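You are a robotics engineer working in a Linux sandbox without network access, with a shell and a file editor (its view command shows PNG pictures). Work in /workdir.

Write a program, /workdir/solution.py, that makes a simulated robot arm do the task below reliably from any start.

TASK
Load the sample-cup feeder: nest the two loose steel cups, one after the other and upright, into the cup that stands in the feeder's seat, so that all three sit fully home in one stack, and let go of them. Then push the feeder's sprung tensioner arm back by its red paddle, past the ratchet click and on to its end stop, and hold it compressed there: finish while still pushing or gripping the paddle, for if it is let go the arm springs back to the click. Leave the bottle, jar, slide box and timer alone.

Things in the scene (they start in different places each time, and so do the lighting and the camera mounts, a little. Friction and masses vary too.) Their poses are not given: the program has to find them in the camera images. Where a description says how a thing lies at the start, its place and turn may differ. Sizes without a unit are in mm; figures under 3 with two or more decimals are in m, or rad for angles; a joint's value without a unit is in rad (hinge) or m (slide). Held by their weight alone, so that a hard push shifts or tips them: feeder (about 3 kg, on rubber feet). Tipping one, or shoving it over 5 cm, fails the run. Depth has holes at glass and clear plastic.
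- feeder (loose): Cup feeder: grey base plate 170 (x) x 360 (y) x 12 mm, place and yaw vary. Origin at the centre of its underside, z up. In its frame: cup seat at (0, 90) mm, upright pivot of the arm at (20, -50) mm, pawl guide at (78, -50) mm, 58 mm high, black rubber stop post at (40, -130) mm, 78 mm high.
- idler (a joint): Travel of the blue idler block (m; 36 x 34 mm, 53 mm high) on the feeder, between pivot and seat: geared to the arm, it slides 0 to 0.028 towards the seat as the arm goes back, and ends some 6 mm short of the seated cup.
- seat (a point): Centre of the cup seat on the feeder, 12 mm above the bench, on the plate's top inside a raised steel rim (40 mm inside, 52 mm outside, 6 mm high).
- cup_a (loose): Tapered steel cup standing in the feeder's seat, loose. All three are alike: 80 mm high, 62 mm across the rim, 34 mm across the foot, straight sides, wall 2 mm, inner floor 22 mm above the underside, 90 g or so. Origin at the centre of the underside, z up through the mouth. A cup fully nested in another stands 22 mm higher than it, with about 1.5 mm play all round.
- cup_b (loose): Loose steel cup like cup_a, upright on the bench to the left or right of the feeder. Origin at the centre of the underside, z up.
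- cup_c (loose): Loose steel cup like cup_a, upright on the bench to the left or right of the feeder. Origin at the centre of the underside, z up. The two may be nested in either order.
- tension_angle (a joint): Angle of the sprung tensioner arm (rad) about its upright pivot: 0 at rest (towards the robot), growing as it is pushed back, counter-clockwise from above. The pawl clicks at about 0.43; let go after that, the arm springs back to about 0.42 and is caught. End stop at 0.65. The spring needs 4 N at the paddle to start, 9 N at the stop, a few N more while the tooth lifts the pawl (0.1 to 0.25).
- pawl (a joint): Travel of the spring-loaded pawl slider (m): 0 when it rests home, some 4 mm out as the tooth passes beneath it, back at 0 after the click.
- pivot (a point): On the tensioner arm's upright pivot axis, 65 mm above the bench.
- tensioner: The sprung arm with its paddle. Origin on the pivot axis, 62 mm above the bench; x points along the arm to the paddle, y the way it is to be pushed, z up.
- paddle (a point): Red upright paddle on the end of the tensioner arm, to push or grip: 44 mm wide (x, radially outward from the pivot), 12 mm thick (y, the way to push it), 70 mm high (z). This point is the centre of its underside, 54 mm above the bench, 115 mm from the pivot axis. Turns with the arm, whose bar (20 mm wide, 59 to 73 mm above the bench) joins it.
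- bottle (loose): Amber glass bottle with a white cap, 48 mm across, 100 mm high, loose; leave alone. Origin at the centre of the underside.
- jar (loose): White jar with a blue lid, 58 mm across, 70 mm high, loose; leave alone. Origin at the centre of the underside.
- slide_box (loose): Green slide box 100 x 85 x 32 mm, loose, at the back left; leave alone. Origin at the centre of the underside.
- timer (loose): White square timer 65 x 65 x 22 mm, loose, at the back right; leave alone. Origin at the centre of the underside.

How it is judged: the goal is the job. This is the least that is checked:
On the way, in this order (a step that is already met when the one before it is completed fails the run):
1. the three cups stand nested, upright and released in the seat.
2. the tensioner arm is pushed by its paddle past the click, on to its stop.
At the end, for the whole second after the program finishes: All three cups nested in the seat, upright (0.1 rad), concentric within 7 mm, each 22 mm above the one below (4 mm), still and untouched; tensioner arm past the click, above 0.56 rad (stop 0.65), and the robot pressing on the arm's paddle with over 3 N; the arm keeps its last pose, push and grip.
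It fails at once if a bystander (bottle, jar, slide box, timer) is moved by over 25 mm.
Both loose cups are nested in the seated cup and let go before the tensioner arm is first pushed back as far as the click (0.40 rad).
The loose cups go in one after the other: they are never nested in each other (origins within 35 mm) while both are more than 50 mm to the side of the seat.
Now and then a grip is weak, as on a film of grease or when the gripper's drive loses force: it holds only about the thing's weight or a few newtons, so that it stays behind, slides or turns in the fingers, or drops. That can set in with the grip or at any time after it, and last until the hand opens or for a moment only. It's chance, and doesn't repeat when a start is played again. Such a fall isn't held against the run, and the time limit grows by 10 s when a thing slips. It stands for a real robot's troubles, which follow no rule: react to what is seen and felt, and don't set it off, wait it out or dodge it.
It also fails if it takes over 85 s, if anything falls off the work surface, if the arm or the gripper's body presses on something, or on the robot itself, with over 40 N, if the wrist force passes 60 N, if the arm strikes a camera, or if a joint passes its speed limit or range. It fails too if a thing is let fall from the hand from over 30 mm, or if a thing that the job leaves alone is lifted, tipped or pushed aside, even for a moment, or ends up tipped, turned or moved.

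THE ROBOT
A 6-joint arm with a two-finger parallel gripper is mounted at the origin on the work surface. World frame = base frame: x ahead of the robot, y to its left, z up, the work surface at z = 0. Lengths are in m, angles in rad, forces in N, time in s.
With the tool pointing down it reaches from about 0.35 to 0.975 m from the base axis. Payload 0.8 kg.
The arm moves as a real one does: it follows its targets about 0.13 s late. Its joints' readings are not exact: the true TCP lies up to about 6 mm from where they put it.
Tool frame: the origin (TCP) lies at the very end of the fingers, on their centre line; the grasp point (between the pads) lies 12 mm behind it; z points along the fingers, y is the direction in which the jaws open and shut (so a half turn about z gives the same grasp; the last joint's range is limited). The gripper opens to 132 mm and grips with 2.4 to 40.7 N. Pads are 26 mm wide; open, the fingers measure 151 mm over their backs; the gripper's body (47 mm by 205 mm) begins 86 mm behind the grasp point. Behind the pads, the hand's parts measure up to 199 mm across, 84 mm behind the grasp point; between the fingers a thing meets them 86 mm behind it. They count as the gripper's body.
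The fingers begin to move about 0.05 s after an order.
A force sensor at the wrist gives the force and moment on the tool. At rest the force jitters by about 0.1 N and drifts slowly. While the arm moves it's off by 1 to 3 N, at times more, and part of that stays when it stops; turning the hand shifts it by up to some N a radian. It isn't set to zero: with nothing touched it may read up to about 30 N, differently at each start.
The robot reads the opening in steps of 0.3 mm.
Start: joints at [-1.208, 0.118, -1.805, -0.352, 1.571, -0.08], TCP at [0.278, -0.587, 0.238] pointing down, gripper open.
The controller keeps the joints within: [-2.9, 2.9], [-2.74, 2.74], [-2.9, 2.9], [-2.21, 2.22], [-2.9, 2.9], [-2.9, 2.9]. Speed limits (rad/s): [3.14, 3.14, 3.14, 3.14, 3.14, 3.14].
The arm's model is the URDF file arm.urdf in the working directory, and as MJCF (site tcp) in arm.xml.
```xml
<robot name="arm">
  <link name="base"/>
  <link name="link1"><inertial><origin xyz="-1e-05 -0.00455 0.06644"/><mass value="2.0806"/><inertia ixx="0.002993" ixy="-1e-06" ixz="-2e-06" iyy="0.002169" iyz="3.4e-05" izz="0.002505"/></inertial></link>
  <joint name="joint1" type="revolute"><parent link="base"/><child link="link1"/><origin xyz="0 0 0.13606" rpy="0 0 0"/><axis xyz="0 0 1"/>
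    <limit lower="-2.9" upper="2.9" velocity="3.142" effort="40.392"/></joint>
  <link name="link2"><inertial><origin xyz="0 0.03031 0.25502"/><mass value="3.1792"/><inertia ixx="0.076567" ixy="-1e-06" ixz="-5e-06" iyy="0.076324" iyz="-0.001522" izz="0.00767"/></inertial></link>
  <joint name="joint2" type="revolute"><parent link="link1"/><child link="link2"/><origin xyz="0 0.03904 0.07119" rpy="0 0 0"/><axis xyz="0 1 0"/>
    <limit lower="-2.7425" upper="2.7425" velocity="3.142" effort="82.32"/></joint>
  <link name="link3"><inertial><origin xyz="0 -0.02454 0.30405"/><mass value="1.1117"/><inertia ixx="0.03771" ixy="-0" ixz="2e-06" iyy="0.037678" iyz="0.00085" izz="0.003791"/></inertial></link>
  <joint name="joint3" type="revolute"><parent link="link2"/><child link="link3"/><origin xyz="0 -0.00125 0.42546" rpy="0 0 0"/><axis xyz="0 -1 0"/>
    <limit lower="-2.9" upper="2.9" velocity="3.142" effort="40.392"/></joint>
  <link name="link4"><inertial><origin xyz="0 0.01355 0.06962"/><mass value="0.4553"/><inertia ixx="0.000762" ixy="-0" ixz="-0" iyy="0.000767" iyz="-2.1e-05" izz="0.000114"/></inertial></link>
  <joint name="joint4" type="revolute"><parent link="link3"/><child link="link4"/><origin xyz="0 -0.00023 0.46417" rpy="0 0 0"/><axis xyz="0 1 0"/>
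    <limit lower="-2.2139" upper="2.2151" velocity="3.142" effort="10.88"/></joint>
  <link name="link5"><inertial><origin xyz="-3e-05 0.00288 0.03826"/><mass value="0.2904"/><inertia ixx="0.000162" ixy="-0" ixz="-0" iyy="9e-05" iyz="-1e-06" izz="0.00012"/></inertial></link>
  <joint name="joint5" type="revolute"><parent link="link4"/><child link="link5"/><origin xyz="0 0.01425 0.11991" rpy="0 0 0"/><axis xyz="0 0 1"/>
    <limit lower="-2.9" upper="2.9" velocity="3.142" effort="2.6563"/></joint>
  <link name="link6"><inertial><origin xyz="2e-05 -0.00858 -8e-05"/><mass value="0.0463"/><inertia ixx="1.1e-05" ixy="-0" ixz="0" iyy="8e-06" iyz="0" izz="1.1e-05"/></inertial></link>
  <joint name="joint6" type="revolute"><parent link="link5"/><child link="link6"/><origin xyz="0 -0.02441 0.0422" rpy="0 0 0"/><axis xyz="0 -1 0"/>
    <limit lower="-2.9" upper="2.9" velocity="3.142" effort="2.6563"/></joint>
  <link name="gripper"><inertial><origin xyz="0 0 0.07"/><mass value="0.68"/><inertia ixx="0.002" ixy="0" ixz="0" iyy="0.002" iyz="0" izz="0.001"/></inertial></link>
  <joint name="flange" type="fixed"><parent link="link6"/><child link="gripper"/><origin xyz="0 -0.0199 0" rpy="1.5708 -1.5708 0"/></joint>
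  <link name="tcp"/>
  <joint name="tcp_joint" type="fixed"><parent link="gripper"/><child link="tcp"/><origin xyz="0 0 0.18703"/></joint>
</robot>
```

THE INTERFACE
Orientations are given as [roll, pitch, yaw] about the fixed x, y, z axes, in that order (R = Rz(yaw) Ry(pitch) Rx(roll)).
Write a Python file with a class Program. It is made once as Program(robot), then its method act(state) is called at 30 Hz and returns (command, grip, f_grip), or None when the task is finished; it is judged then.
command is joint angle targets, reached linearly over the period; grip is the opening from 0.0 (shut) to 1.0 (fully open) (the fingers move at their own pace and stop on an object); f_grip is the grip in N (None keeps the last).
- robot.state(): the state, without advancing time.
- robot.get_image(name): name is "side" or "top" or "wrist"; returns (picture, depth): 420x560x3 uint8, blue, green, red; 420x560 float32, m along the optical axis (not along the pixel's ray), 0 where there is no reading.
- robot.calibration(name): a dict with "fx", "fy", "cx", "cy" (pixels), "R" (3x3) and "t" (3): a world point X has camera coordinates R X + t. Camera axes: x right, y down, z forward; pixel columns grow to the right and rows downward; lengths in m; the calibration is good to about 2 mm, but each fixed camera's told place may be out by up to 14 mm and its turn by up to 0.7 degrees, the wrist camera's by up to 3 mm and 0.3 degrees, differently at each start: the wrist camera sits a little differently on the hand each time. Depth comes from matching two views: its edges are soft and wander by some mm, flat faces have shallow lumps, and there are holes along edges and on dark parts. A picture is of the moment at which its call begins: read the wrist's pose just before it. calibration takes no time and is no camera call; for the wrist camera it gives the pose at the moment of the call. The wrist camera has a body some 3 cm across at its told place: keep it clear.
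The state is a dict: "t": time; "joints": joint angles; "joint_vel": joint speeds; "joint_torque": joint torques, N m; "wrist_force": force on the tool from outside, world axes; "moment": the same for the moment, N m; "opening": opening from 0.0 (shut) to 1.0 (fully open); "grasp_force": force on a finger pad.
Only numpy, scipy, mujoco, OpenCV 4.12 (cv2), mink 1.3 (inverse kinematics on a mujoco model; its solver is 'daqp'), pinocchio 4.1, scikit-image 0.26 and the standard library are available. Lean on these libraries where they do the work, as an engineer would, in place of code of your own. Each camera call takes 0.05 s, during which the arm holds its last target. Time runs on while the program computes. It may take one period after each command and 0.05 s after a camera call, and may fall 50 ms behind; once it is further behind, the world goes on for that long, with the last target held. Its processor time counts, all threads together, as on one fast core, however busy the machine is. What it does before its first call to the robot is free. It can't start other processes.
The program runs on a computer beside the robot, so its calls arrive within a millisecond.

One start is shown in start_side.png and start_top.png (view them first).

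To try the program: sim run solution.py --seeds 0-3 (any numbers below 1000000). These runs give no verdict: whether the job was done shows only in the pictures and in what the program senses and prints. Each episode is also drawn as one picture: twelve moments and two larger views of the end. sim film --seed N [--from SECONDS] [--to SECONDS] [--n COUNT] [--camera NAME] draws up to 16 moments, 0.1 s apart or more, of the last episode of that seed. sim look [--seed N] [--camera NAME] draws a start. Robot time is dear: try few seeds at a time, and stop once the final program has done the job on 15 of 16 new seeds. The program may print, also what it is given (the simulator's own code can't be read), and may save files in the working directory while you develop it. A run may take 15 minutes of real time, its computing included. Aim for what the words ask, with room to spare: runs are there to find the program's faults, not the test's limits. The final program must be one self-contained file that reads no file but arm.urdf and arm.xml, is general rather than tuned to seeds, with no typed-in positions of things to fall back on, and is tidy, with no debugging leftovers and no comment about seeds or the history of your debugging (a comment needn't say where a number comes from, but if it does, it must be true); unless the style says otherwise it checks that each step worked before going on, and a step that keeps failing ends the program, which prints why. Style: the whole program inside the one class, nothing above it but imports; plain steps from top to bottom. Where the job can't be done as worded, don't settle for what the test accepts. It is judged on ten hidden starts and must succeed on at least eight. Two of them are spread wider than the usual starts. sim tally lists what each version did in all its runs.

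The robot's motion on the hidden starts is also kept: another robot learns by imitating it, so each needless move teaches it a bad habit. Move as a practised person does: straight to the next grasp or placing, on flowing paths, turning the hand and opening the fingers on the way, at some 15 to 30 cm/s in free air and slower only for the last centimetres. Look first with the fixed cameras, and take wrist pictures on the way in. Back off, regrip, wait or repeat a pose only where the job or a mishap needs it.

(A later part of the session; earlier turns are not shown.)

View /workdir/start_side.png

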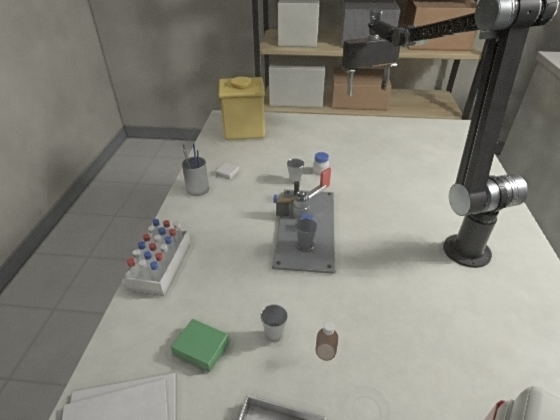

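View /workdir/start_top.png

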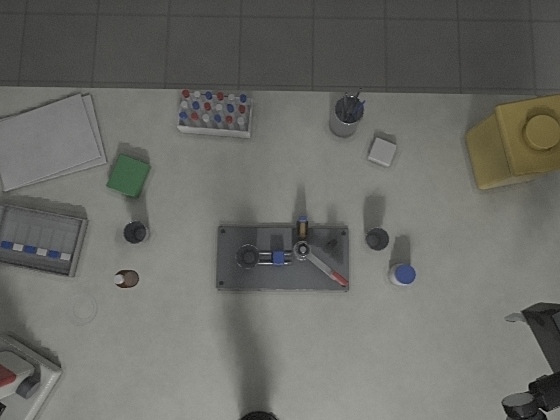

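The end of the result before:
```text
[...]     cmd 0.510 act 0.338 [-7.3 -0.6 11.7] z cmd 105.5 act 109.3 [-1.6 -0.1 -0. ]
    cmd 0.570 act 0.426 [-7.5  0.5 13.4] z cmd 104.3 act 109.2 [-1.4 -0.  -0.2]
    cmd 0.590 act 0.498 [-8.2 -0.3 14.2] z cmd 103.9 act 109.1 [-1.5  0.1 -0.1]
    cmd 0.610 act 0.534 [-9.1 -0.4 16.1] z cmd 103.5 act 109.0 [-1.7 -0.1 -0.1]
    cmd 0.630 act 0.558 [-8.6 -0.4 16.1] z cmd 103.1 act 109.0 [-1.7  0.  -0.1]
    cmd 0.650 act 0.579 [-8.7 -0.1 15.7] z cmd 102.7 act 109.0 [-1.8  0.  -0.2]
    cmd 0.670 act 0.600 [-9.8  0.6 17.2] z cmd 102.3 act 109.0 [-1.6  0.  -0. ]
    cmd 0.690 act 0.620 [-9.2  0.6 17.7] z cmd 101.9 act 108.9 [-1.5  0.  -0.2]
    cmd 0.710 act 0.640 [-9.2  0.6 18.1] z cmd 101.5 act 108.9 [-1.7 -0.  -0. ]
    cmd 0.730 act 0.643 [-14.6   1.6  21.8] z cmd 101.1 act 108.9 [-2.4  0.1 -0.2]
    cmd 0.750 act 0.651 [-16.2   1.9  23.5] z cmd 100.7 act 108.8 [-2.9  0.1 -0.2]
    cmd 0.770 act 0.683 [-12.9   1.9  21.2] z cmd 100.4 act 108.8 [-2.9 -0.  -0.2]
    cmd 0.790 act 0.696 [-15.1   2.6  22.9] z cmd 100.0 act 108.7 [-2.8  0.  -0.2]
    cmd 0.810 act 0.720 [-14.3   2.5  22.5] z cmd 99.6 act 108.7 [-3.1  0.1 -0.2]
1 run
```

```bash
cd /workdir; PYTHONPATH=dev python - <<'E'
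from ed import Ed
e=Ed('solution.py')
e.between("    def nest(self):","    def find_stray_cup",'''    def nest(self):
        """Carries the held cup into the stack and lets go. True if it is then seen to be home."""
        for _ in range(3):
            yield from self.carry_in()
            if not self.is_holding():
                print("The cup slipped out of the fingers.")
                return False
            if self.height_over_goal() < 0.02:
                break
            print("The cup caught on the way in; lifting it again.")
        else:
            raise RuntimeError("the cup will not go into the stack")

        self.last_seen = self.to_world(self.held)
        self.opening = self.CUP_OPENING
        yield from self.wait_until(lambda: self.gap() > 0.075, 1.0)
        if not self.sight_cup_home(*self.wrist_view()[:2]):
            print("The cup is not home in the stack.")
            return False
        return True

    def carry_in(self):
        """Moves the held cup over the stack and down until it is home, blocked or lost."""
        yaw = self.choose_nest_yaw()
        looks, seen = [0.08, 0.05, 0.012], self.stacked == 0
        for left in self.travel(self.nest_pose(yaw), final_speed=0.03, hang=0.065, drop=self.SUNK + 0.06):
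            if not self.is_holding():
                return
            if looks and self.apart(self.tcp()[0], self.goal) < looks[0] and self.height_over_goal() > 0.04:
                looks.pop(0)
                points, eye, _ = self.wrist_view()
                self.sight_held_cup(points, eye)
                seen = seen or self.sight_stack(points, eye)
                if seen:
                    looks = looks[-1:]
                elif not looks and not self.stack_sighted:
                    raise RuntimeError("the wrist camera cannot find the seated cup")
                self.goal = self.nest_pose(yaw)
            if left < 0.06 and self.upward_jolt() > 6.0:
                self.stop_descent()
                return
            yield
        yield from self.wait_until(lambda: self.height_over_goal() < 0.001, 0.2)

''')
e.rep('''                    if fallen:
                        yaw +=''','''                    if not self.stack_sighted and len(self.loose) + self.stacked == 2 and not self.mishaps:
                        self.shift_map(fit[0] - cup[0])
                    if fallen:
                        yaw +=''')
e.rep("not self.stack_sighted and len(self.loose) + self.stacked == 2 and not self.mishaps","not (self.stack_sighted or self.mishaps)")
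e.rep("        mishaps = 0\n","")
e.rep("                mishaps += 1\n                if mishaps == self.TRIES:","                self.mishaps += 1\n                if self.mishaps == self.TRIES:")
e.rep("failed {mishaps} times","failed {self.mishaps} times")
e.rep("        self.steps = self.job()\n","        self.mishaps = 0\n        self.stack_sighted = False\n        self.steps = self.job()\n")
e.between("    def sight_stack","    def sight_cup_home",'''    def sight_stack(self, points, eye):
        """Measures the stack's top cup past the held one. True if it is seen."""
        points = points[self.apart(points, self.stack) < 0.07]
        points = points[self.cup_distance(points, eye, *self.to_world(self.held)) > 0.004]
        top = self.fit_cup(points, eye, (self.stack, self.UP), nested=self.stacked > 1)
        if top:
            self.shift_map(top[0] - self.stack)
            self.stack_sighted = True
        return top is not None

    def shift_map(self, shift):
        """Moves the top camera's map to agree with what the wrist camera has seen."""
        self.stack, self.pivot = self.stack + shift, self.pivot + shift
        self.loose = [foot + shift for foot in self.loose]
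        self.obstacles, self.shifted = self.obstacles + shift, self.shifted + shift

''')
e.between("    def tension(self):","    # ------------------------------------------------------------- hand poses",'''    def tension(self):
        """Sets the shut fingers down behind the paddle and pushes it on to the stop."""
        for _ in range(2):
            looks = [0.08, 0.025]
            for _ in self.travel(self.push_pose(self.PUSH_START), final_speed=0.12, drop=0.04):
                position = self.tcp()[0]
                if position[2] > self.stack[2] + self.CUP_HEIGHT + 0.015:
                    self.opening = 0.0
                if looks and self.apart(position, self.goal) < looks[0]:
                    looks.pop(0)
                    if self.sight_paddle():
                        self.goal = self.push_pose(self.PUSH_START)
                yield

            unloaded = self.state["wrist_force"]
            stop_felt = yield from self.push_paddle(unloaded)
            yield from self.pause(0.4)
            reached, push, _ = self.feel_paddle(unloaded)
            if push > 5.0 and reached > self.STOP_ANGLE - 0.04:
                if not stop_felt:
                    raise RuntimeError("the paddle is held back, but the feeder slid before the stop was felt")
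                return
            print("The fingers are not holding the paddle back.")
        raise RuntimeError("the tensioner could not be pushed on to its stop")

    def push_paddle(self, unloaded):
        """Follows the paddle's arc until the push rises above the spring's. True if it does.

        The spring alone can drag the feeder over a slippery bench, so the leaning
        fingers also bear down on the paddle's top edge, which loads the feeder's feet.
        """
        angle, rate, sink = self.PUSH_START, 0.0, 0.0
        pushes, spring = [], []
        while angle < self.STOP_ANGLE + 0.3:
            reached, push, down = self.feel_paddle(unloaded)
            pushes.append(push)
            if 0.47 < reached < 0.59:
                spring.append(push)
            if reached > self.STOP_ANGLE - 0.035 and spring and np.mean(pushes[-2:]) > np.median(spring) + 3.0:
                # The arm runs behind its targets: take back part of what it has yet to do.
                self.pose = self.push_pose(angle - 0.07 * rate, sink)
                return True
            if reached > self.STOP_ANGLE + 0.09 or push > 25.0:
                break
            if push > 2.5 and down < min(2 * push, self.BEAR_DOWN):
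                sink = min(sink + 0.016 * self.DT, 0.022)
            rate += np.clip((0.8 if reached < 0.42 else 0.15) - rate, -0.1, 0.15)
            angle += rate * self.DT
            self.pose = self.push_pose(angle, sink)
            yield
        return False

''')
e.between("    def push_pose","    # ----------------------------------------------------------------- motion",'''    def push_pose(self, angle, sink=0.0):
        """The pose that lays the fingers' side on the paddle's top edge at this tensioner angle."""
        yaw = self.wrap(self.rest_bearing + np.pi / 2) + angle
        angles = [np.pi, self.PUSH_LEAN, yaw]
        edge = self.pivot + Rotation.from_euler("z", yaw).apply([-self.PADDLE_THICKNESS / 2, -self.ARM_LENGTH, 0])
        to_tcp = Rotation.from_euler("xyz", angles).apply([-self.PAD_WIDTH / 2, 0, self.PUSH_DEPTH + sink])
        return np.r_[edge + to_tcp, angles]

''')
e.between("    def feel_paddle","    # ---------------------------------------------------------- fixed cameras",'''    def feel_paddle(self, unloaded):
        """The tensioner angle the fingers have reached, and their force along its arc and downward."""
        position, rotation = self.tcp()
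        side = position + rotation[:, 0] * self.PAD_WIDTH / 2
        edge = side + rotation[:, 2] * (self.pivot[2] - side[2]) / rotation[2, 2]
        bearing = self.bearing(edge - self.pivot) + self.PADDLE_THICKNESS / 2 / self.ARM_LENGTH
        force = unloaded - self.state["wrist_force"]
        return self.wrap(bearing - self.rest_bearing), force @ [-np.sin(bearing), np.cos(bearing), 0], -force[2]

''')
e.rep("    PUSH_HEIGHT = 0.085  # finger ends above the tensioner's bar\n","    PUSH_DEPTH, PUSH_LEAN = 0.017, 0.45  # finger length past the paddle's top edge; the hand's lean\n    BEAR_DOWN = 18.0\n")
e.rep("ARM_LENGTH, PADDLE_THICKNESS, STOP_ANGLE = 0.115, 0.012, 0.65","ARM_LENGTH, PADDLE_TOP, PADDLE_THICKNESS, STOP_ANGLE = 0.115, 0.124, 0.012, 0.65")
e.rep("        self.pivot = np.median(hub, axis=0)\n","        self.pivot = np.r_[np.median(hub[:, :2], axis=0), self.PADDLE_TOP]  # level with the paddle's top\n")
e.rep("high[0] - low[0] < 0.034","high[0] - low[0] < 0.036")
e.rep("self.pivot = self.pivot + axes @ ((low + high) / 2 * [1, 1, 0])","self.pivot = self.pivot + axes @ np.r_[(low + high)[:2] / 2, np.median(top[:, 2])]")
e.save()
e=Ed('dev/wrap.py')
e.rep("def push_pose(s,a):","def push_pose(s,a,k=0.0):"); e.rep("super().push_pose(a)","super().push_pose(a,k)")
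e.rep("s.felt=o; return o","s.felt=o; s.trace.append(o); return o")
e.between("    def push_paddle","    def act",'''    def push_paddle(s,u):
        s.trace=[]; o=yield from super().push_paddle(u); s.say('pushed',o,' '.join('%.3f/%.0f/%.0f'%x for x in s.trace[-1::-3][::-1][-14:])); return o
''')
e.rep("s.phase='tension'; yield from super().tension()","s.phase='tension'; yield from super().tension(); s.say('held %.3f %.1f %.1f'%s.felt)")
e.save()
E
rm logs/*; sim run dev/wrap.py --seeds 21,23,26,27 2>&1 > /tmp/o.txt; grep -v "fit pick\|picture\|picked True\|home True" /tmp/o.txt; python dev/a4.py
```

```text
seed 21: ran (17.98 s, 0.07 s of it while the program computed)
  peaks (forces smoothed over 0.04 s; joint_speed as a share of its limit): {'wrist_N': 24.35, 'joint_speed': 0.37}
  printed:
    0.00 tag 662_-1 mount [ 1.9 -0.1 -1.9]
    4.82   fit nest moved [1.  0.  0.1] axis [  0.9   0.8 100. ]
    4.82   fit nest moved [-2.4  2.5  2.3] axis [  0.   0. 100.]
    5.20   fit nest moved [ 0.2 -0.2 -0.1] axis [  0.6   1.2 100. ]
    6.35   fit nest moved [ 0.1  0.1 -0.2] axis [ -0.6   0.2 100. ]
    6.35 nested True held [ 0.8  0.3 64.8] [  -1.4   -0.9 -100. ] err [ 1.1 -0.   1.4]
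    11.07   fit nest moved [0.4 0.3 0. ] axis [  1.5   0.7 100. ]
    11.07   fit nest moved [-0.5  0.6  0.3] axis [  0.   0. 100.]
    11.42   fit nest moved [ 0.  -0.  -0.1] axis [  0.8   1.  100. ]
    12.60   fit nest moved [ 0.4 -0.2 -0.3] axis [ -0.7   0.4 100. ]
    12.60 nested True held [ 0.5  0.4 64.9] [   0.    -0.9 -100. ] err [ 1.  -0.2  1.3]
    13.82   paddle True [ 6.2 -1.4 -0.8]
    14.07   paddle True [-0.9 -0.9  0.2]
    16.28 pushed True -0.044/0/1 0.015/4/7 0.082/8/7 0.154/8/10 0.253/7/9 0.341/7/12 0.428/6/11 0.502/7/15 0.565/8/15 0.603/8/16 0.622/9/16 0.636/9/18 0.654/9/18 0.662/11/20
    16.68 held 0.664 13.1 21.6
    Done: three cups nested, tensioner held on its stop.
seed 23: ran (18.47 s, 0.09 s of it while the program computed)
  peaks (forces smoothed over 0.04 s; joint_speed as a share of its limit): {'wrist_N': 26.04, 'joint_speed': 0.38}
  printed:
    0.00 tag 681_147 mount [ 0.6  0.2 -2.5]
    6.24   fit nest moved [ 0.5 -0.1 -0.3] axis [  1.4   0.7 100. ]
    6.24   fit nest moved [-0.3  2.1  1.8] axis [  0.   0. 100.]
    6.62   fit nest moved [-0.1 -0.  -0.1] axis [  1.5   0.8 100. ]
    7.71   fit nest moved [ 0.4  0.  -0.1] axis [ -0.5  -0.2 100. ]
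    7.71 nested True held [ 0.4  0.3 65.2] [  -0.2   -0.9 -100. ] err [1.4 0.2 1.9]
    11.69   fit nest moved [ 0.7 -0.2 -0.1] axis [  0.6   0.3 100. ]
    11.69   fit nest moved [-1.5  1.   0. ] axis [  0.   0. 100.]
    12.04   fit nest moved [0.1 0.1 0. ] axis [ -0.1   0.2 100. ]
    13.22   fit nest moved [ 0.3  0.  -0.1] axis [ -0.7  -0.4 100. ]
    13.22 nested True held [ 0.  0. 65.] [  -0.2   -0.5 -100. ] err [ 1.2 -0.1  1.6]
    14.44   paddle True [ 9.7 -2.3 -1.7]
    14.66   paddle True [-0.6 -1.   0.3]
    16.77 pushed True -0.102/1/0 -0.054/1/1 0.010/1/1 0.055/6/6 0.126/9/12 0.233/7/8 0.330/6/10 0.418/6/10 0.493/9/14 0.569/9/15 0.618/9/17 0.645/10/18 0.662/10/19 0.668/12/22
    17.18 held 0.669 14.6 22.7
    Done: three cups nested, tensioner held on its stop.
seed 26: ran (18.22 s, 0.1 s of it while the program computed)
  peaks (forces smoothed over 0.04 s; joint_speed as a share of its limit): {'wrist_N': 25.43, 'joint_speed': 0.3}
  printed:
    0.00 tag 475_121 mount [-1.2 -0.8 -1.1]
    4.88   fit nest moved [ 0.4 -0.1 -0.1] axis [  1.1   0.5 100. ]
    4.88   fit nest moved [-5.9  3.9  1.2] axis [  0.   0. 100.]
    5.23   fit nest moved [-0.1  0.3 -0.1] axis [  1.3  -1.  100. ]
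    6.45   fit nest moved [ 0.5  0.2 -0.7] axis [ -0.9  -0.7 100. ]
    6.45 nested True held [-0.3 -0.2 65. ] [  -0.2   -0.2 -100. ] err [1.2 0.4 1.4]
    10.87   fit nest moved [ 0.8  0.1 -0.1] axis [ -0.6  -0.1 100. ]
    10.87   fit nest moved [-0.9  1.2 -0.4] axis [  0.   0. 100.]
    11.18   fit nest moved [-1.1  0.7  0.3] axis [  1.   -1.3 100. ]
    12.40   fit nest moved [ 1.1 -0.9  0.3] axis [ -0.4  -1.  100. ]
    12.40 nested True held [-1.7 -0.4 64.8] [   1.5    0.3 -100. ] err [ 1.1 -0.   1.3]
    13.62   paddle False [0. 0. 0.]
    13.87   paddle False [0. 0. 0.]
    16.52 pushed True 0.313/6/9 0.393/6/11 0.476/6/12 0.537/7/15 0.580/8/14 0.603/7/15 0.623/8/16 0.641/7/16 0.656/7/17 0.670/8/17 0.683/8/17 0.697/8/18 0.709/8/18 0.711/12/20
    16.92 held 0.712 12.8 21.4
    Done: three cups nested, tensioner held on its stop.
seed 27: ran (19.18 s, 0.07 s of it while the program computed)
  peaks (forces smoothed over 0.04 s; joint_speed as a share of its limit): {'wrist_N': 26.15, 'joint_speed': 0.32}
  printed:
    0.00 tag 674_182 mount [0.9 1.6 0.3]
    5.35   fit nest moved [ 0.9 -0.9 -0.1] axis [ -0.6   2.8 100. ]
    5.35   fit nest moved [-0.8  0.5 -0. ] axis [  0.   0. 100.]
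    5.73   fit nest moved [-0.6  0.1 -0.1] axis [  0.5   1.6 100. ]
    6.95   fit nest moved [ 0.6 -0.9  0.4] axis [ -0.9   0.5 100. ]
    6.95 nested True held [-0.1  1.5 65. ] [  -1.3   -2.3 -100. ] err [1.  0.2 1.4]
    12.23   fit nest moved [ 1.1  0.7 -0.8] axis [  0.5   1.  100. ]
    12.23   fit nest moved [-0.5  0.4 -0.2] axis [  0.   0. 100.]
    12.58   fit nest moved [-0.1 -0.1 -0.2] axis [  0.4   0.9 100. ]
    13.77   fit nest moved [ 0.4 -0.1  0. ] axis [ -1.2  -0.5 100. ]
    13.77 nested True held [ 2.1  0.3 65.7] [  -0.6   -0.8 -100. ] err [ 1.4 -0.1  1.7]
    15.02   paddle True [5.5 1.8 1.6]
    15.27   paddle True [-0.8 -1.   0.3]
    17.48 pushed True -0.038/0/-0 0.013/4/6 0.078/7/8 0.160/7/9 0.257/6/8 0.346/6/10 0.429/8/11 0.503/8/14 0.568/9/15 0.606/9/17 0.626/9/18 0.641/9/19 0.656/9/19 0.660/13/22
    17.88 held 0.661 14.9 22.2
    Done: three cups nested, tensioner held on its stop.
4 run
662_-1.pkl nest margin 0.7 at entry 4.9 pick lat 3.7 paddle lat 3.2 min grip 20.0 Fz range in nest 2.1 T 16.6
681_147.pkl nest margin 0.4 at entry 3.9 pick lat 6.3 paddle lat 2.9 min grip 19.2 Fz range in nest 3.5 T 17.1
475_121.pkl nest margin 0.6 at entry 1.5 pick lat 3.6 paddle lat 14.3 min grip 20.0 Fz range in nest 2.2 T 16.9
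674_182.pkl nest margin -1.8 at entry 6.3 pick lat 4.8 paddle lat 3.5 min grip 20.0 Fz range in nest 2.6 T 17.9
```

```bash
cd /workdir; python dev/a2.py 475_121 13.3 15.2 2; cat > dev/a5.py <<'E'
from off import *
out=[]
for tag in sys.argv[1:]:
    log,pics=pickle.load(open('/workdir/logs/%s.pkl'%tag,'rb'))
    for n,a,b,c,st in pics[-2:]:
        red=Program.red(a); W=cloud(b,c); P=W[red&(b>0)]
        top=P[P[:,2]>np.percentile(P[:,2],97)-0.004] if len(P) else P
        print(tag,red.sum(),len(P),len(top),top.mean(0)*1e3 if len(P) else '')
        out.append(np.vstack([a,hcol(b,c,0.05,0.14)]))
cv2.imwrite('/workdir/pics/w.png',np.hstack(out))
E
python dev/a5.py 475_121 681_147
```

View /workdir/pics/w.png

```text
13.35 tension cmd [22.4 96.9 56.2] act [ 28.2 138.   49.8] v28 F [ 0.9  0.  -1. ] 38.8 0.0
13.42 tension cmd [18.5 79.8 56.1] act [ 24.  121.2  50.6] v26 F [ 0.3 -0.2 -0.6] 24.9 0.0
13.48 tension cmd [14.5 62.7 55.4] act [ 20.5 104.4  52.3] v25 F [0.3 2.  0.1] 11.4 0.0
13.55 tension cmd [10.6 45.9 53.8] act [17.2 87.4 53.3] v26 F [-0.3  1.2  1.8] 2.8 0.0
13.62 tension cmd [ 7.1 30.6 51.2] act [13.2 70.1 52.8] v27 F [ 0.4  0.1 -0.7] 0.7 0.0
13.73 tension cmd [ 4.2 18.  47.5] act [ 6.9 40.8 50.7] v26 F [-0.1 -1.1 -1.7] 0.3 0.0
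13.80 tension cmd [ 2.   8.7 42.7] act [ 4.8 31.2 49.2] v3 F [-0.1  0.7 -0.2] 0.3 0.0
13.87 tension cmd [ 0.6  2.8 37. ] act [ 3.1 23.3 46.4] v22 F [ 0.9  0.6 -0.8] 0.3 0.0
13.98 tension cmd [ 0.   0.1 29.9] act [-0.8 10.  39.4] v15 F [-0.6  2.3 -0.5] 0.3 0.0
14.05 tension cmd [ 0.   0.  21.4] act [-2.5 -1.2 35.9] v14 F [-1.1 -2.1 -0.7] 0.3 0.0
14.12 tension cmd [ 0.   0.  12.7] act [-0.7  0.7 31.4] v9 F [-0.5  0.7 -0.8] 0.3 0.0
14.18 tension cmd [0.  0.  5.7] act [ 1.6 -0.3 25.9] v9 F [-0.   1.1 -0.3] 0.3 0.0
14.25 tension cmd [0.  0.  1.8] act [ 4.8 -1.2 20.4] v10 F [ 1.   1.5 -0.5] 0.3 0.0
14.32 tension cmd [0.  0.  0.3] act [ 3.  -1.  12.1] v14 F [ 0.4  0.8 -0.5] 0.3 0.0
14.38 tension cmd [0. 0. 0.] act [ 0.5 -0.5  5.1] v9 F [-0.2  0.4 -1. ] 0.3 0.0
14.45 cmd -0.115 act -0.173 r 117.4 F [ 0.5 -0.3  0.6]
14.52 cmd -0.080 act -0.168 r 117.0 F [ 0.2 -0.1  0.7]
14.58 cmd -0.028 act -0.164 r 117.6 F [-0.2 -0.2  0.8]
14.65 cmd 0.025 act -0.160 r 120.2 F [ 1.2 -0.8 -0.4]
14.72 cmd 0.078 act -0.128 r 121.1 F [ 0.6 -1.   0.6]
14.78 cmd 0.132 act -0.069 r 120.6 F [0.  0.  1.2]
14.85 cmd 0.185 act -0.015 r 120.6 F [1.2 0.4 0.2]
14.92 cmd 0.238 act 0.015 r 121.1 F [ 0.5 -4.2  7.4]
14.98 cmd 0.292 act 0.067 r 121.5 F [ 1.1 -4.3  5.1]
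15.05 cmd 0.345 act 0.108 r 122.2 F [ 1.4 -8.4  8.7]
15.12 cmd 0.398 act 0.166 r 122.4 F [ 1.4 -5.7  5.8]
15.18 cmd 0.452 act 0.218 r 122.7 F [-0.4 -7.   9.8]
475_121 3012 2969 2374 [ 474.6 -110.9  127.8]
475_121 5905 5863 2282 [ 475.2 -112.4  128.2]
681_147 2956 2941 2461 [562.1 -44.5 129.8]
681_147 5493 5470 2317 [561.6 -45.9 129.8]
```

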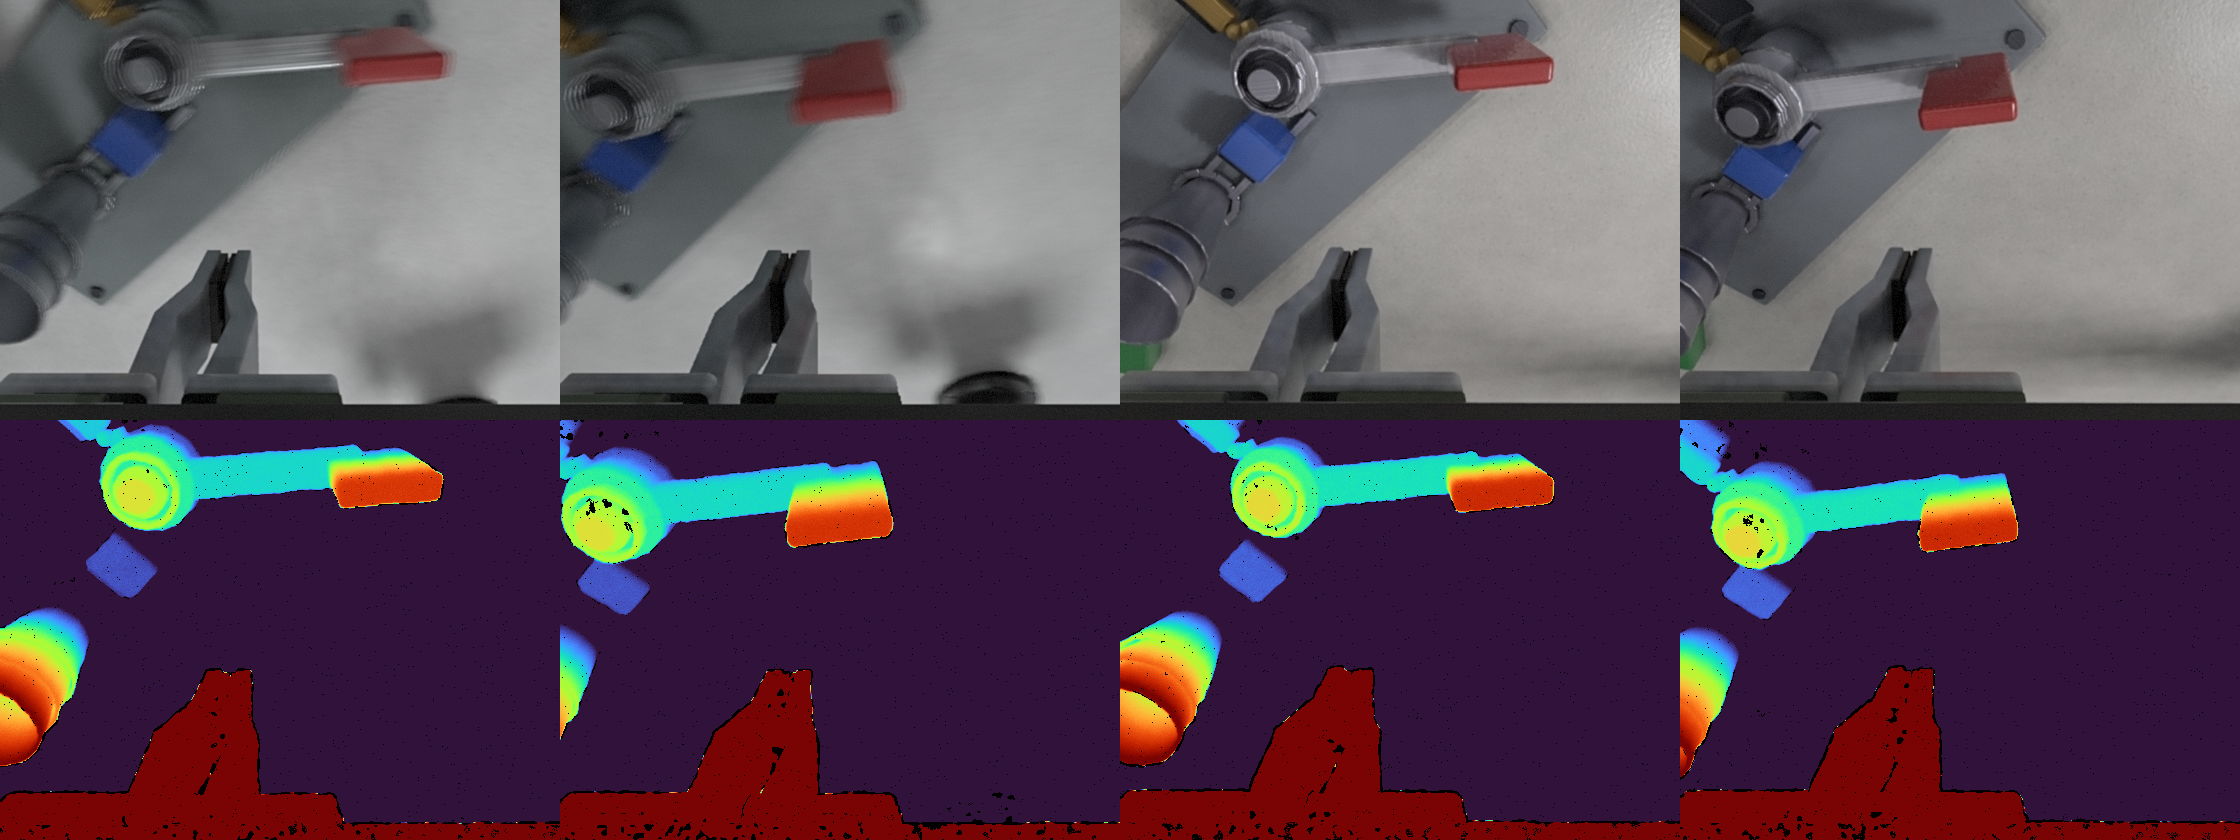

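```bash
cd /workdir; PYTHONPATH=dev python - <<'E'
from ed import Ed
e=Ed('solution.py')
e.between("        axes = Rotation.from_euler(\"z\", self.rest_bearing)","        low, high = np.percentile(top",'''        axes = Rotation.from_euler("z", self.rest_bearing).as_matrix()
        points = (points - self.pivot) @ axes - [self.ARM_LENGTH, 0, 0]
        near = (self.apart(points, (0, 0)) < 0.045) & (np.abs(points[:, 2]) < 0.012)
        red = points[near & self.red(colours)]
        if len(red) < 60:
            return False
        top = points[near & (np.abs(points[:, 2] - np.percentile(red[:, 2], 80)) < 0.003)]
''')
e.rep("if high[0] - low[0] < 0.036:","if not 0.035 < high[0] - low[0] < 0.048:")
e.rep("angle - 0.07 * rate","angle - 0.1 * rate")
e.between("    def tallest_between","    def things",'''    def tallest_between(self, start, goal):
        """The height the finger ends must clear on this line, for their own sake or the hand's."""
        things = self.things()
        distances = cdist(things[:, :2], np.linspace(start[:2], goal[:2], 40)).min(1)
        under_fingers = things[distances < 0.065, 2].max(initial=self.CUP_HEIGHT)
        under_body = things[distances < 0.13, 2].max(initial=0.0) - self.FINGER_LENGTH
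        return max(under_fingers, under_body)

''')
e.rep("FULL_OPENING, PAD_WIDTH = 0.132, 0.026","FULL_OPENING, PAD_WIDTH, FINGER_LENGTH = 0.132, 0.026, 0.098")
e.rep("(x, y, -0.095) for","(x, y, -self.FINGER_LENGTH) for")
e.save()
e=Ed('dev/a4.py')
e.rep("    print(os.path","""    dep=[]
    for i in np.where((ph[:-1]=='nest')&(ph[1:]!='nest'))[0]:
        j=i
        while j<len(X)-1 and X[j,2]<X[i,2]+0.017: j+=1
        y=log[i][2][5]; dep.append(np.abs((X[i:j+1,:2]-G[i,:2])@[-np.sin(y),np.cos(y)]).max()*1e3)
    print(np.array(dep),os.path""")
e.save()
E
python dev/a4.py; sed -n 1,330p solution.py
```

```text
[3.2 4.1] 662_-1.pkl nest margin 0.7 at entry 4.9 pick lat 3.7 paddle lat 3.2 min grip 20.0 Fz range in nest 2.1 T 16.6
[5.3 5.7] 681_147.pkl nest margin 0.4 at entry 3.9 pick lat 6.3 paddle lat 2.9 min grip 19.2 Fz range in nest 3.5 T 17.1
[1.7 3.7] 475_121.pkl nest margin 0.6 at entry 1.5 pick lat 3.6 paddle lat 14.3 min grip 20.0 Fz range in nest 2.2 T 16.9
[2.6 3.3] 674_182.pkl nest margin -1.8 at entry 6.3 pick lat 4.8 paddle lat 3.5 min grip 20.0 Fz range in nest 2.6 T 17.9
from collections import deque

import cv2
import mink
import mujoco
import numpy as np
from scipy import ndimage
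from scipy.optimize import least_squares
from scipy.spatial.distance import cdist
from scipy.spatial.transform import Rotation


class Program:
    """Nests the two loose cups in the seated one, then holds the tensioner on its stop.

    The steps are generators that yield once per control period. A hand pose is
    (x, y, z, roll, pitch, yaw). A cup is (foot, axis): the centre of its underside
    and the unit vector through its mouth.
    """

    DT = 1 / 30
    UP = np.array([0.0, 0.0, 1.0])

    CUP_HEIGHT, FOOT_RADIUS, RIM_RADIUS, WALL, FLOOR = 0.080, 0.017, 0.031, 0.002, 0.022
    SUNK = CUP_HEIGHT - FLOOR  # the part of a nested cup that is inside the one below
    TAPER = (RIM_RADIUS - FOOT_RADIUS) / CUP_HEIGHT
    PLATE_TOP, SEAT_TO_PIVOT = 0.012, np.hypot(0.020, 0.140)
    ARM_LENGTH, PADDLE_TOP, PADDLE_THICKNESS, STOP_ANGLE = 0.115, 0.124, 0.012, 0.65

    FULL_OPENING, PAD_WIDTH, FINGER_LENGTH = 0.132, 0.026, 0.098
    CUP_OPENING, GRIP_FORCE = 0.088, 20.0
    GRIP_DEPTH = 0.016  # finger ends below the rim; a nested cup stands 22 mm proud
    LEANING_GRIP_DEPTH = 0.011  # less, because a leaning pad's corner reaches lower
    PUSH_DEPTH, PUSH_LEAN = 0.017, 0.45  # finger length past the paddle's top edge; the hand's lean
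    BEAR_DOWN = 18.0
    PUSH_START = -0.13  # tensioner angle at which the fingers come down behind the paddle

    SPEED, ACCELERATION, JOINT_SPEED = 0.28, 0.7, 2.0
    TURN_RADIUS = 0.16  # metres of path that one radian of turning counts as
    HEADROOM = 0.035
    LOOKOUT_HEIGHT = 0.19
    TRIES = 6

    def __init__(self, robot):
        model = mujoco.MjModel.from_xml_path("arm.xml")
        self.commanded, self.measured = mink.Configuration(model), mink.Configuration(model)
        self.tcp_task = mink.FrameTask("tcp", "site", position_cost=1.0, orientation_cost=0.3)
        self.limits = [mink.ConfigurationLimit(model, min_distance_from_limits=0.05)]
        self.robot = robot
        self.state = robot.state()
        self.commanded.update(self.state["joints"])
        position, rotation = self.tcp()
        roll, pitch, yaw = Rotation.from_matrix(rotation).as_euler("xyz")
        self.pose = self.goal = self.start_pose = np.r_[position, roll % (2 * np.pi), pitch, yaw]
        self.velocity = np.zeros(6)
        self.upward_forces = deque(maxlen=20)
        self.opening = self.FULL_OPENING
        self.mishaps = 0
        self.stack_sighted = False
        self.steps = self.job()

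    def act(self, state):
        self.state = state
        self.upward_forces.append(state["wrist_force"][2])
        before = self.pose
        try:
            next(self.steps)
        except StopIteration:
            return None
        except RuntimeError as failure:
            print(f"Stopped: {failure}.")
            return None
        self.velocity = (self.pose - before) / self.DT
        return self.next_joints(), self.opening / self.FULL_OPENING, self.GRIP_FORCE

    # ---------------------------------------------------------------- the job

    def job(self):
        self.calibrate_wrist_camera()
        self.survey()
        while self.stacked < 3:
            if self.stacked + len(self.loose) == 3:
                cup = (self.loose.pop(0), self.UP)
                self.forget_place(cup[0])
            else:
                cup = yield from self.find_stray_cup()
            if cup and not ((yield from self.pick(cup)) and (yield from self.nest())):
                self.mishaps += 1
                if self.mishaps == self.TRIES:
                    raise RuntimeError(f"picking up and nesting a cup failed {self.mishaps} times")
        yield from self.tension()
        print("Done: three cups nested, tensioner held on its stop.")

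    def pick(self, cup):
        """Grips the cup across its rim. True if it is firmly between the fingers."""
        self.opening = self.CUP_OPENING
        self.last_seen = cup
        fallen = cup[1][2] < 0.8
        lean, yaw = self.choose_grasp(cup, fallen)
        looks, seen = [0.08, 0.025], False
        for _ in self.travel(self.grasp_pose(cup, lean, yaw), final_speed=0.08):
            if looks and self.apart(self.tcp()[0], self.goal) < looks[0]:
                looks.pop(0)
                fit = self.fit_cup(*self.wrist_view()[:2], cup, tilt=cup[1][2] < 0.995)
                if fit:
                    if not (self.stack_sighted or self.mishaps):
                        self.shift_map(fit[0] - cup[0])
                    if fallen:
                        yaw += self.wrap(self.bearing(fit[1]) - self.bearing(cup[1]))
                    cup, seen = fit, True
                    self.last_seen, self.goal = cup, self.grasp_pose(cup, lean, yaw)
                elif not looks and not seen:
                    print("The cup is not where it was seen.")
                    return False
            if self.upward_jolt() > 10.0:
                break
            yield
        else:
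            yield from self.wait_until(lambda: self.height_over_goal() < 0.003 or self.upward_jolt() > 6.0, 0.5)
        if self.height_over_goal() > 0.006:
            print("The hand came down on something.")
            self.stop_descent()
            return False

        self.opening = 0.0
        yield from self.wait_until(self.is_firm, 0.8)
        if not (self.is_holding() and self.is_firm()):
            print("The fingers have no firm hold of the cup.")
            return False
        self.held = self.to_hand(cup)
        return (yield from self.turn_upright()) if fallen else True

    def turn_upright(self):
        """Lifts a cup gripped on its side and sees how it hangs. True if it is still held."""
        height = self.tallest_between(self.pose, self.pose) + self.CUP_HEIGHT + self.HEADROOM
        raised = np.r_[self.pose[:2], height, self.pose[3:]]
        turned = np.r_[raised[:3], self.nest_pose(self.pose[5])[3:]]
        for _ in self.follow([self.pose, raised, turned], self.SPEED):
            if not self.is_holding():
                print("The cup slipped out of the fingers.")
                return False
            yield
        self.sight_held_cup(*self.wrist_view()[:2])
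        return True

    def nest(self):
        """Carries the held cup into the stack and lets go. True if it is then seen to be home."""
        for _ in range(3):
            yield from self.carry_in()
            if not self.is_holding():
                print("The cup slipped out of the fingers.")
                return False
            if self.height_over_goal() < 0.02:
                break
            print("The cup caught on the way in; lifting it again.")
        else:
            raise RuntimeError("the cup will not go into the stack")

        self.last_seen = self.to_world(self.held)
        self.opening = self.CUP_OPENING
        yield from self.wait_until(lambda: self.gap() > 0.075, 1.0)
        if not self.sight_cup_home(*self.wrist_view()[:2]):
            print("The cup is not home in the stack.")
            return False
        return True

    def carry_in(self):
        """Moves the held cup over the stack and down until it is home, blocked or lost."""
        yaw = self.choose_nest_yaw()
        looks, seen = [0.08, 0.05, 0.012], self.stacked == 0
        for left in self.travel(self.nest_pose(yaw), final_speed=0.03, hang=0.065, drop=self.SUNK + 0.06):
            if not self.is_holding():
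                return
            if looks and self.apart(self.tcp()[0], self.goal) < looks[0] and self.height_over_goal() > 0.04:
                looks.pop(0)
                points, eye, _ = self.wrist_view()
                self.sight_held_cup(points, eye)
                seen = seen or self.sight_stack(points, eye)
                if seen:
                    looks = looks[-1:]
                elif not looks and not self.stack_sighted:
                    raise RuntimeError("the wrist camera cannot find the seated cup")
                self.goal = self.nest_pose(yaw)
            if left < 0.06 and self.upward_jolt() > 6.0:
                self.stop_descent()
                return
            yield
        yield from self.wait_until(lambda: self.height_over_goal() < 0.001, 0.2)

    def find_stray_cup(self):
        """After a mishap: the cup to pick up again, once at rest, or None if none is astray."""
        self.opening = self.CUP_OPENING
        yield from self.brake()
        yield from self.pause(0.2)
        if self.last_seen:
            points, eye, _ = self.wrist_view()
            if self.sight_cup_home(points, eye):
                return None
            foot, axis = self.last_seen
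            cup = self.fit_cup(points, eye, self.last_seen, tilt=True)
            if cup and cup[1] @ axis > 0.997 and np.linalg.norm(cup[0] - foot) < 0.015:
                return cup

        if self.apart(self.pose, self.stack) < 0.15:
            yield from self.step_aside()
        elif self.pose[2] < self.LOOKOUT_HEIGHT:
            yield from self.follow([self.pose, np.r_[self.pose[:2], self.LOOKOUT_HEIGHT, self.pose[3:]]], self.SPEED)
        sightings, misses = [], 0
        for _ in range(25):
            yield from self.pause(0.25)
            _, points, eye = self.fixed_view("top")
            self.recount_stack(points + self.shifted, eye + self.shifted)
            if self.stacked + len(self.loose) == 3:
                return None
            cup = self.search("top", points, eye) or self.search("side", *self.fixed_view("side")[1:])
            if cup is None:
                misses += 1
                if misses in (2, 5):
                    yield from self.step_aside()
            elif any(np.linalg.norm(cup[0] - foot) < 0.005 for foot in sightings[-2:]):
                if cup[1][2] < -0.6:
                    raise RuntimeError("the dropped cup has landed upside down")
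                return cup
            else:
                sightings.append(cup[0])
        raise RuntimeError("the dropped cup is not to be seen at rest")

    def step_aside(self):
        """Swings the hand to the right, out of the top camera's view of where it was."""
        bearing = max(self.bearing(self.pose) - 0.5, -1.2)
        goal = np.array([0.45 * np.cos(bearing), 0.45 * np.sin(bearing), self.LOOKOUT_HEIGHT, np.pi, 0, bearing])
        yield from self.travel(goal, self.SPEED, drop=0.0)

    def tension(self):
        """Sets the shut fingers down behind the paddle and pushes it on to the stop."""
        for _ in range(2):
            looks = [0.08, 0.025]
            for _ in self.travel(self.push_pose(self.PUSH_START), final_speed=0.12, drop=0.04):
                position = self.tcp()[0]
                if position[2] > self.stack[2] + self.CUP_HEIGHT + 0.015:
                    self.opening = 0.0
                if looks and self.apart(position, self.goal) < looks[0]:
                    looks.pop(0)
                    if self.sight_paddle():
                        self.goal = self.push_pose(self.PUSH_START)
                yield

            unloaded = self.state["wrist_force"]
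            stop_felt = yield from self.push_paddle(unloaded)
            yield from self.pause(0.4)
            reached, push, _ = self.feel_paddle(unloaded)
            if push > 5.0 and reached > self.STOP_ANGLE - 0.04:
                if not stop_felt:
                    raise RuntimeError("the paddle is held back, but the feeder slid before the stop was felt")
                return
            print("The fingers are not holding the paddle back.")
        raise RuntimeError("the tensioner could not be pushed on to its stop")

    def push_paddle(self, unloaded):
        """Follows the paddle's arc until the push rises above the spring's. True if it does.

        The spring alone can drag the feeder over a slippery bench, so the leaning
        fingers also bear down on the paddle's top edge, which loads the feeder's feet.
        """
        angle, rate, sink = self.PUSH_START, 0.0, 0.0
        pushes, spring = [], []
        while angle < self.STOP_ANGLE + 0.3:
            reached, push, down = self.feel_paddle(unloaded)
            pushes.append(push)
            if 0.47 < reached < 0.59:
                spring.append(push)
            if reached > self.STOP_ANGLE - 0.035 and spring and np.mean(pushes[-2:]) > np.median(spring) + 3.0:
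                # The arm runs behind its targets: take back part of what it has yet to do.
                self.pose = self.push_pose(angle - 0.1 * rate, sink)
                return True
            if reached > self.STOP_ANGLE + 0.09 or push > 25.0:
                break
            if push > 2.5 and down < min(2 * push, self.BEAR_DOWN):
                sink = min(sink + 0.016 * self.DT, 0.022)
            rate += np.clip((0.8 if reached < 0.42 else 0.15) - rate, -0.1, 0.15)
            angle += rate * self.DT
            self.pose = self.push_pose(angle, sink)
            yield
        return False

    # ------------------------------------------------------------- hand poses

    def choose_grasp(self, cup, fallen):
        """Lean and yaw of the hand: room round the fingers first, then little turning."""
        radial = self.bearing(cup[0])
        things = self.things()
        if fallen:
            # Leaning towards the mouth shares the turn upright between grasping and nesting.
            options = [(side * lean, radial + self.wrap(self.bearing(side * cup[1]) - radial))
                       for side in (1, -1) for lean in (0.8, 0.65, 0.5, 0.35)]
            options = [option for option in options if self.can_reach(self.grasp_pose(cup, *option))]
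            if not options:
                raise RuntimeError("the dropped cup lies out of reach")
        else:
            options = [(0.0, yaw) for yaw in radial + np.radians(np.arange(-100, 101, 10))]
            things = things[self.apart(things, cup[0]) > 0.045]

        def cost(option):
            lean, yaw = option
            room = self.room_for_hand(self.grasp_pose(cup, lean, yaw), things)
            turning = abs(yaw - self.pose[5]) + abs(yaw - self.yaw_to_see_stack(cup[0], yaw))
            return -min(room, 0.03) + 0.002 * turning + 0.001 * abs(yaw - radial) - 0.01 * abs(lean)

        return min(options, key=cost)

    def choose_nest_yaw(self):
        """A yaw with the stack in view; a leaning hand needs room and reach before that."""
        best = self.yaw_to_see_stack(self.pose, self.pose[5])
        if abs(self.pose[4]) < 0.2:
            return best
        options = [yaw for yaw in np.linspace(-2.1, 2.1, 13) if self.can_reach(self.nest_pose(yaw))]
        return min(options, default=best, key=lambda yaw: 0.003 * abs(yaw - best)
                   - min(self.room_for_hand(self.nest_pose(yaw), self.obstacles), 0.03))

    def room_for_hand(self, pose, obstacles):
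        """Least sideways distance from the open hand to anything that reaches up to it."""
        obstacles = obstacles[self.apart(obstacles, pose) < 0.28]
        jaw = self.CUP_OPENING / 2
        fingers = [(x, side * y, z) for x in (-0.013, 0.013) for side in (-1, 1)
                   for y, z in ((jaw, 0), (jaw + 0.01, 0), (jaw + 0.015, -0.04))]
        body = [(x, y, -self.FINGER_LENGTH) for x in (-0.025, 0.025) for y in np.linspace(-0.1, 0.1, 5)]
        camera_and_wrist = [(0.085, 0.022, -0.15), (0.04, 0.0, -0.22), (-0.04, 0.0, -0.22)]
        hand = Rotation.from_euler("xyz", pose[3:]).apply(fingers + body + camera_and_wrist) + pose[:3]
        reaching = obstacles[:, 2] > hand[:, 2:] - 0.012
        return cdist(hand[:, :2], obstacles[:, :2])[reaching].min(initial=1.0)
```

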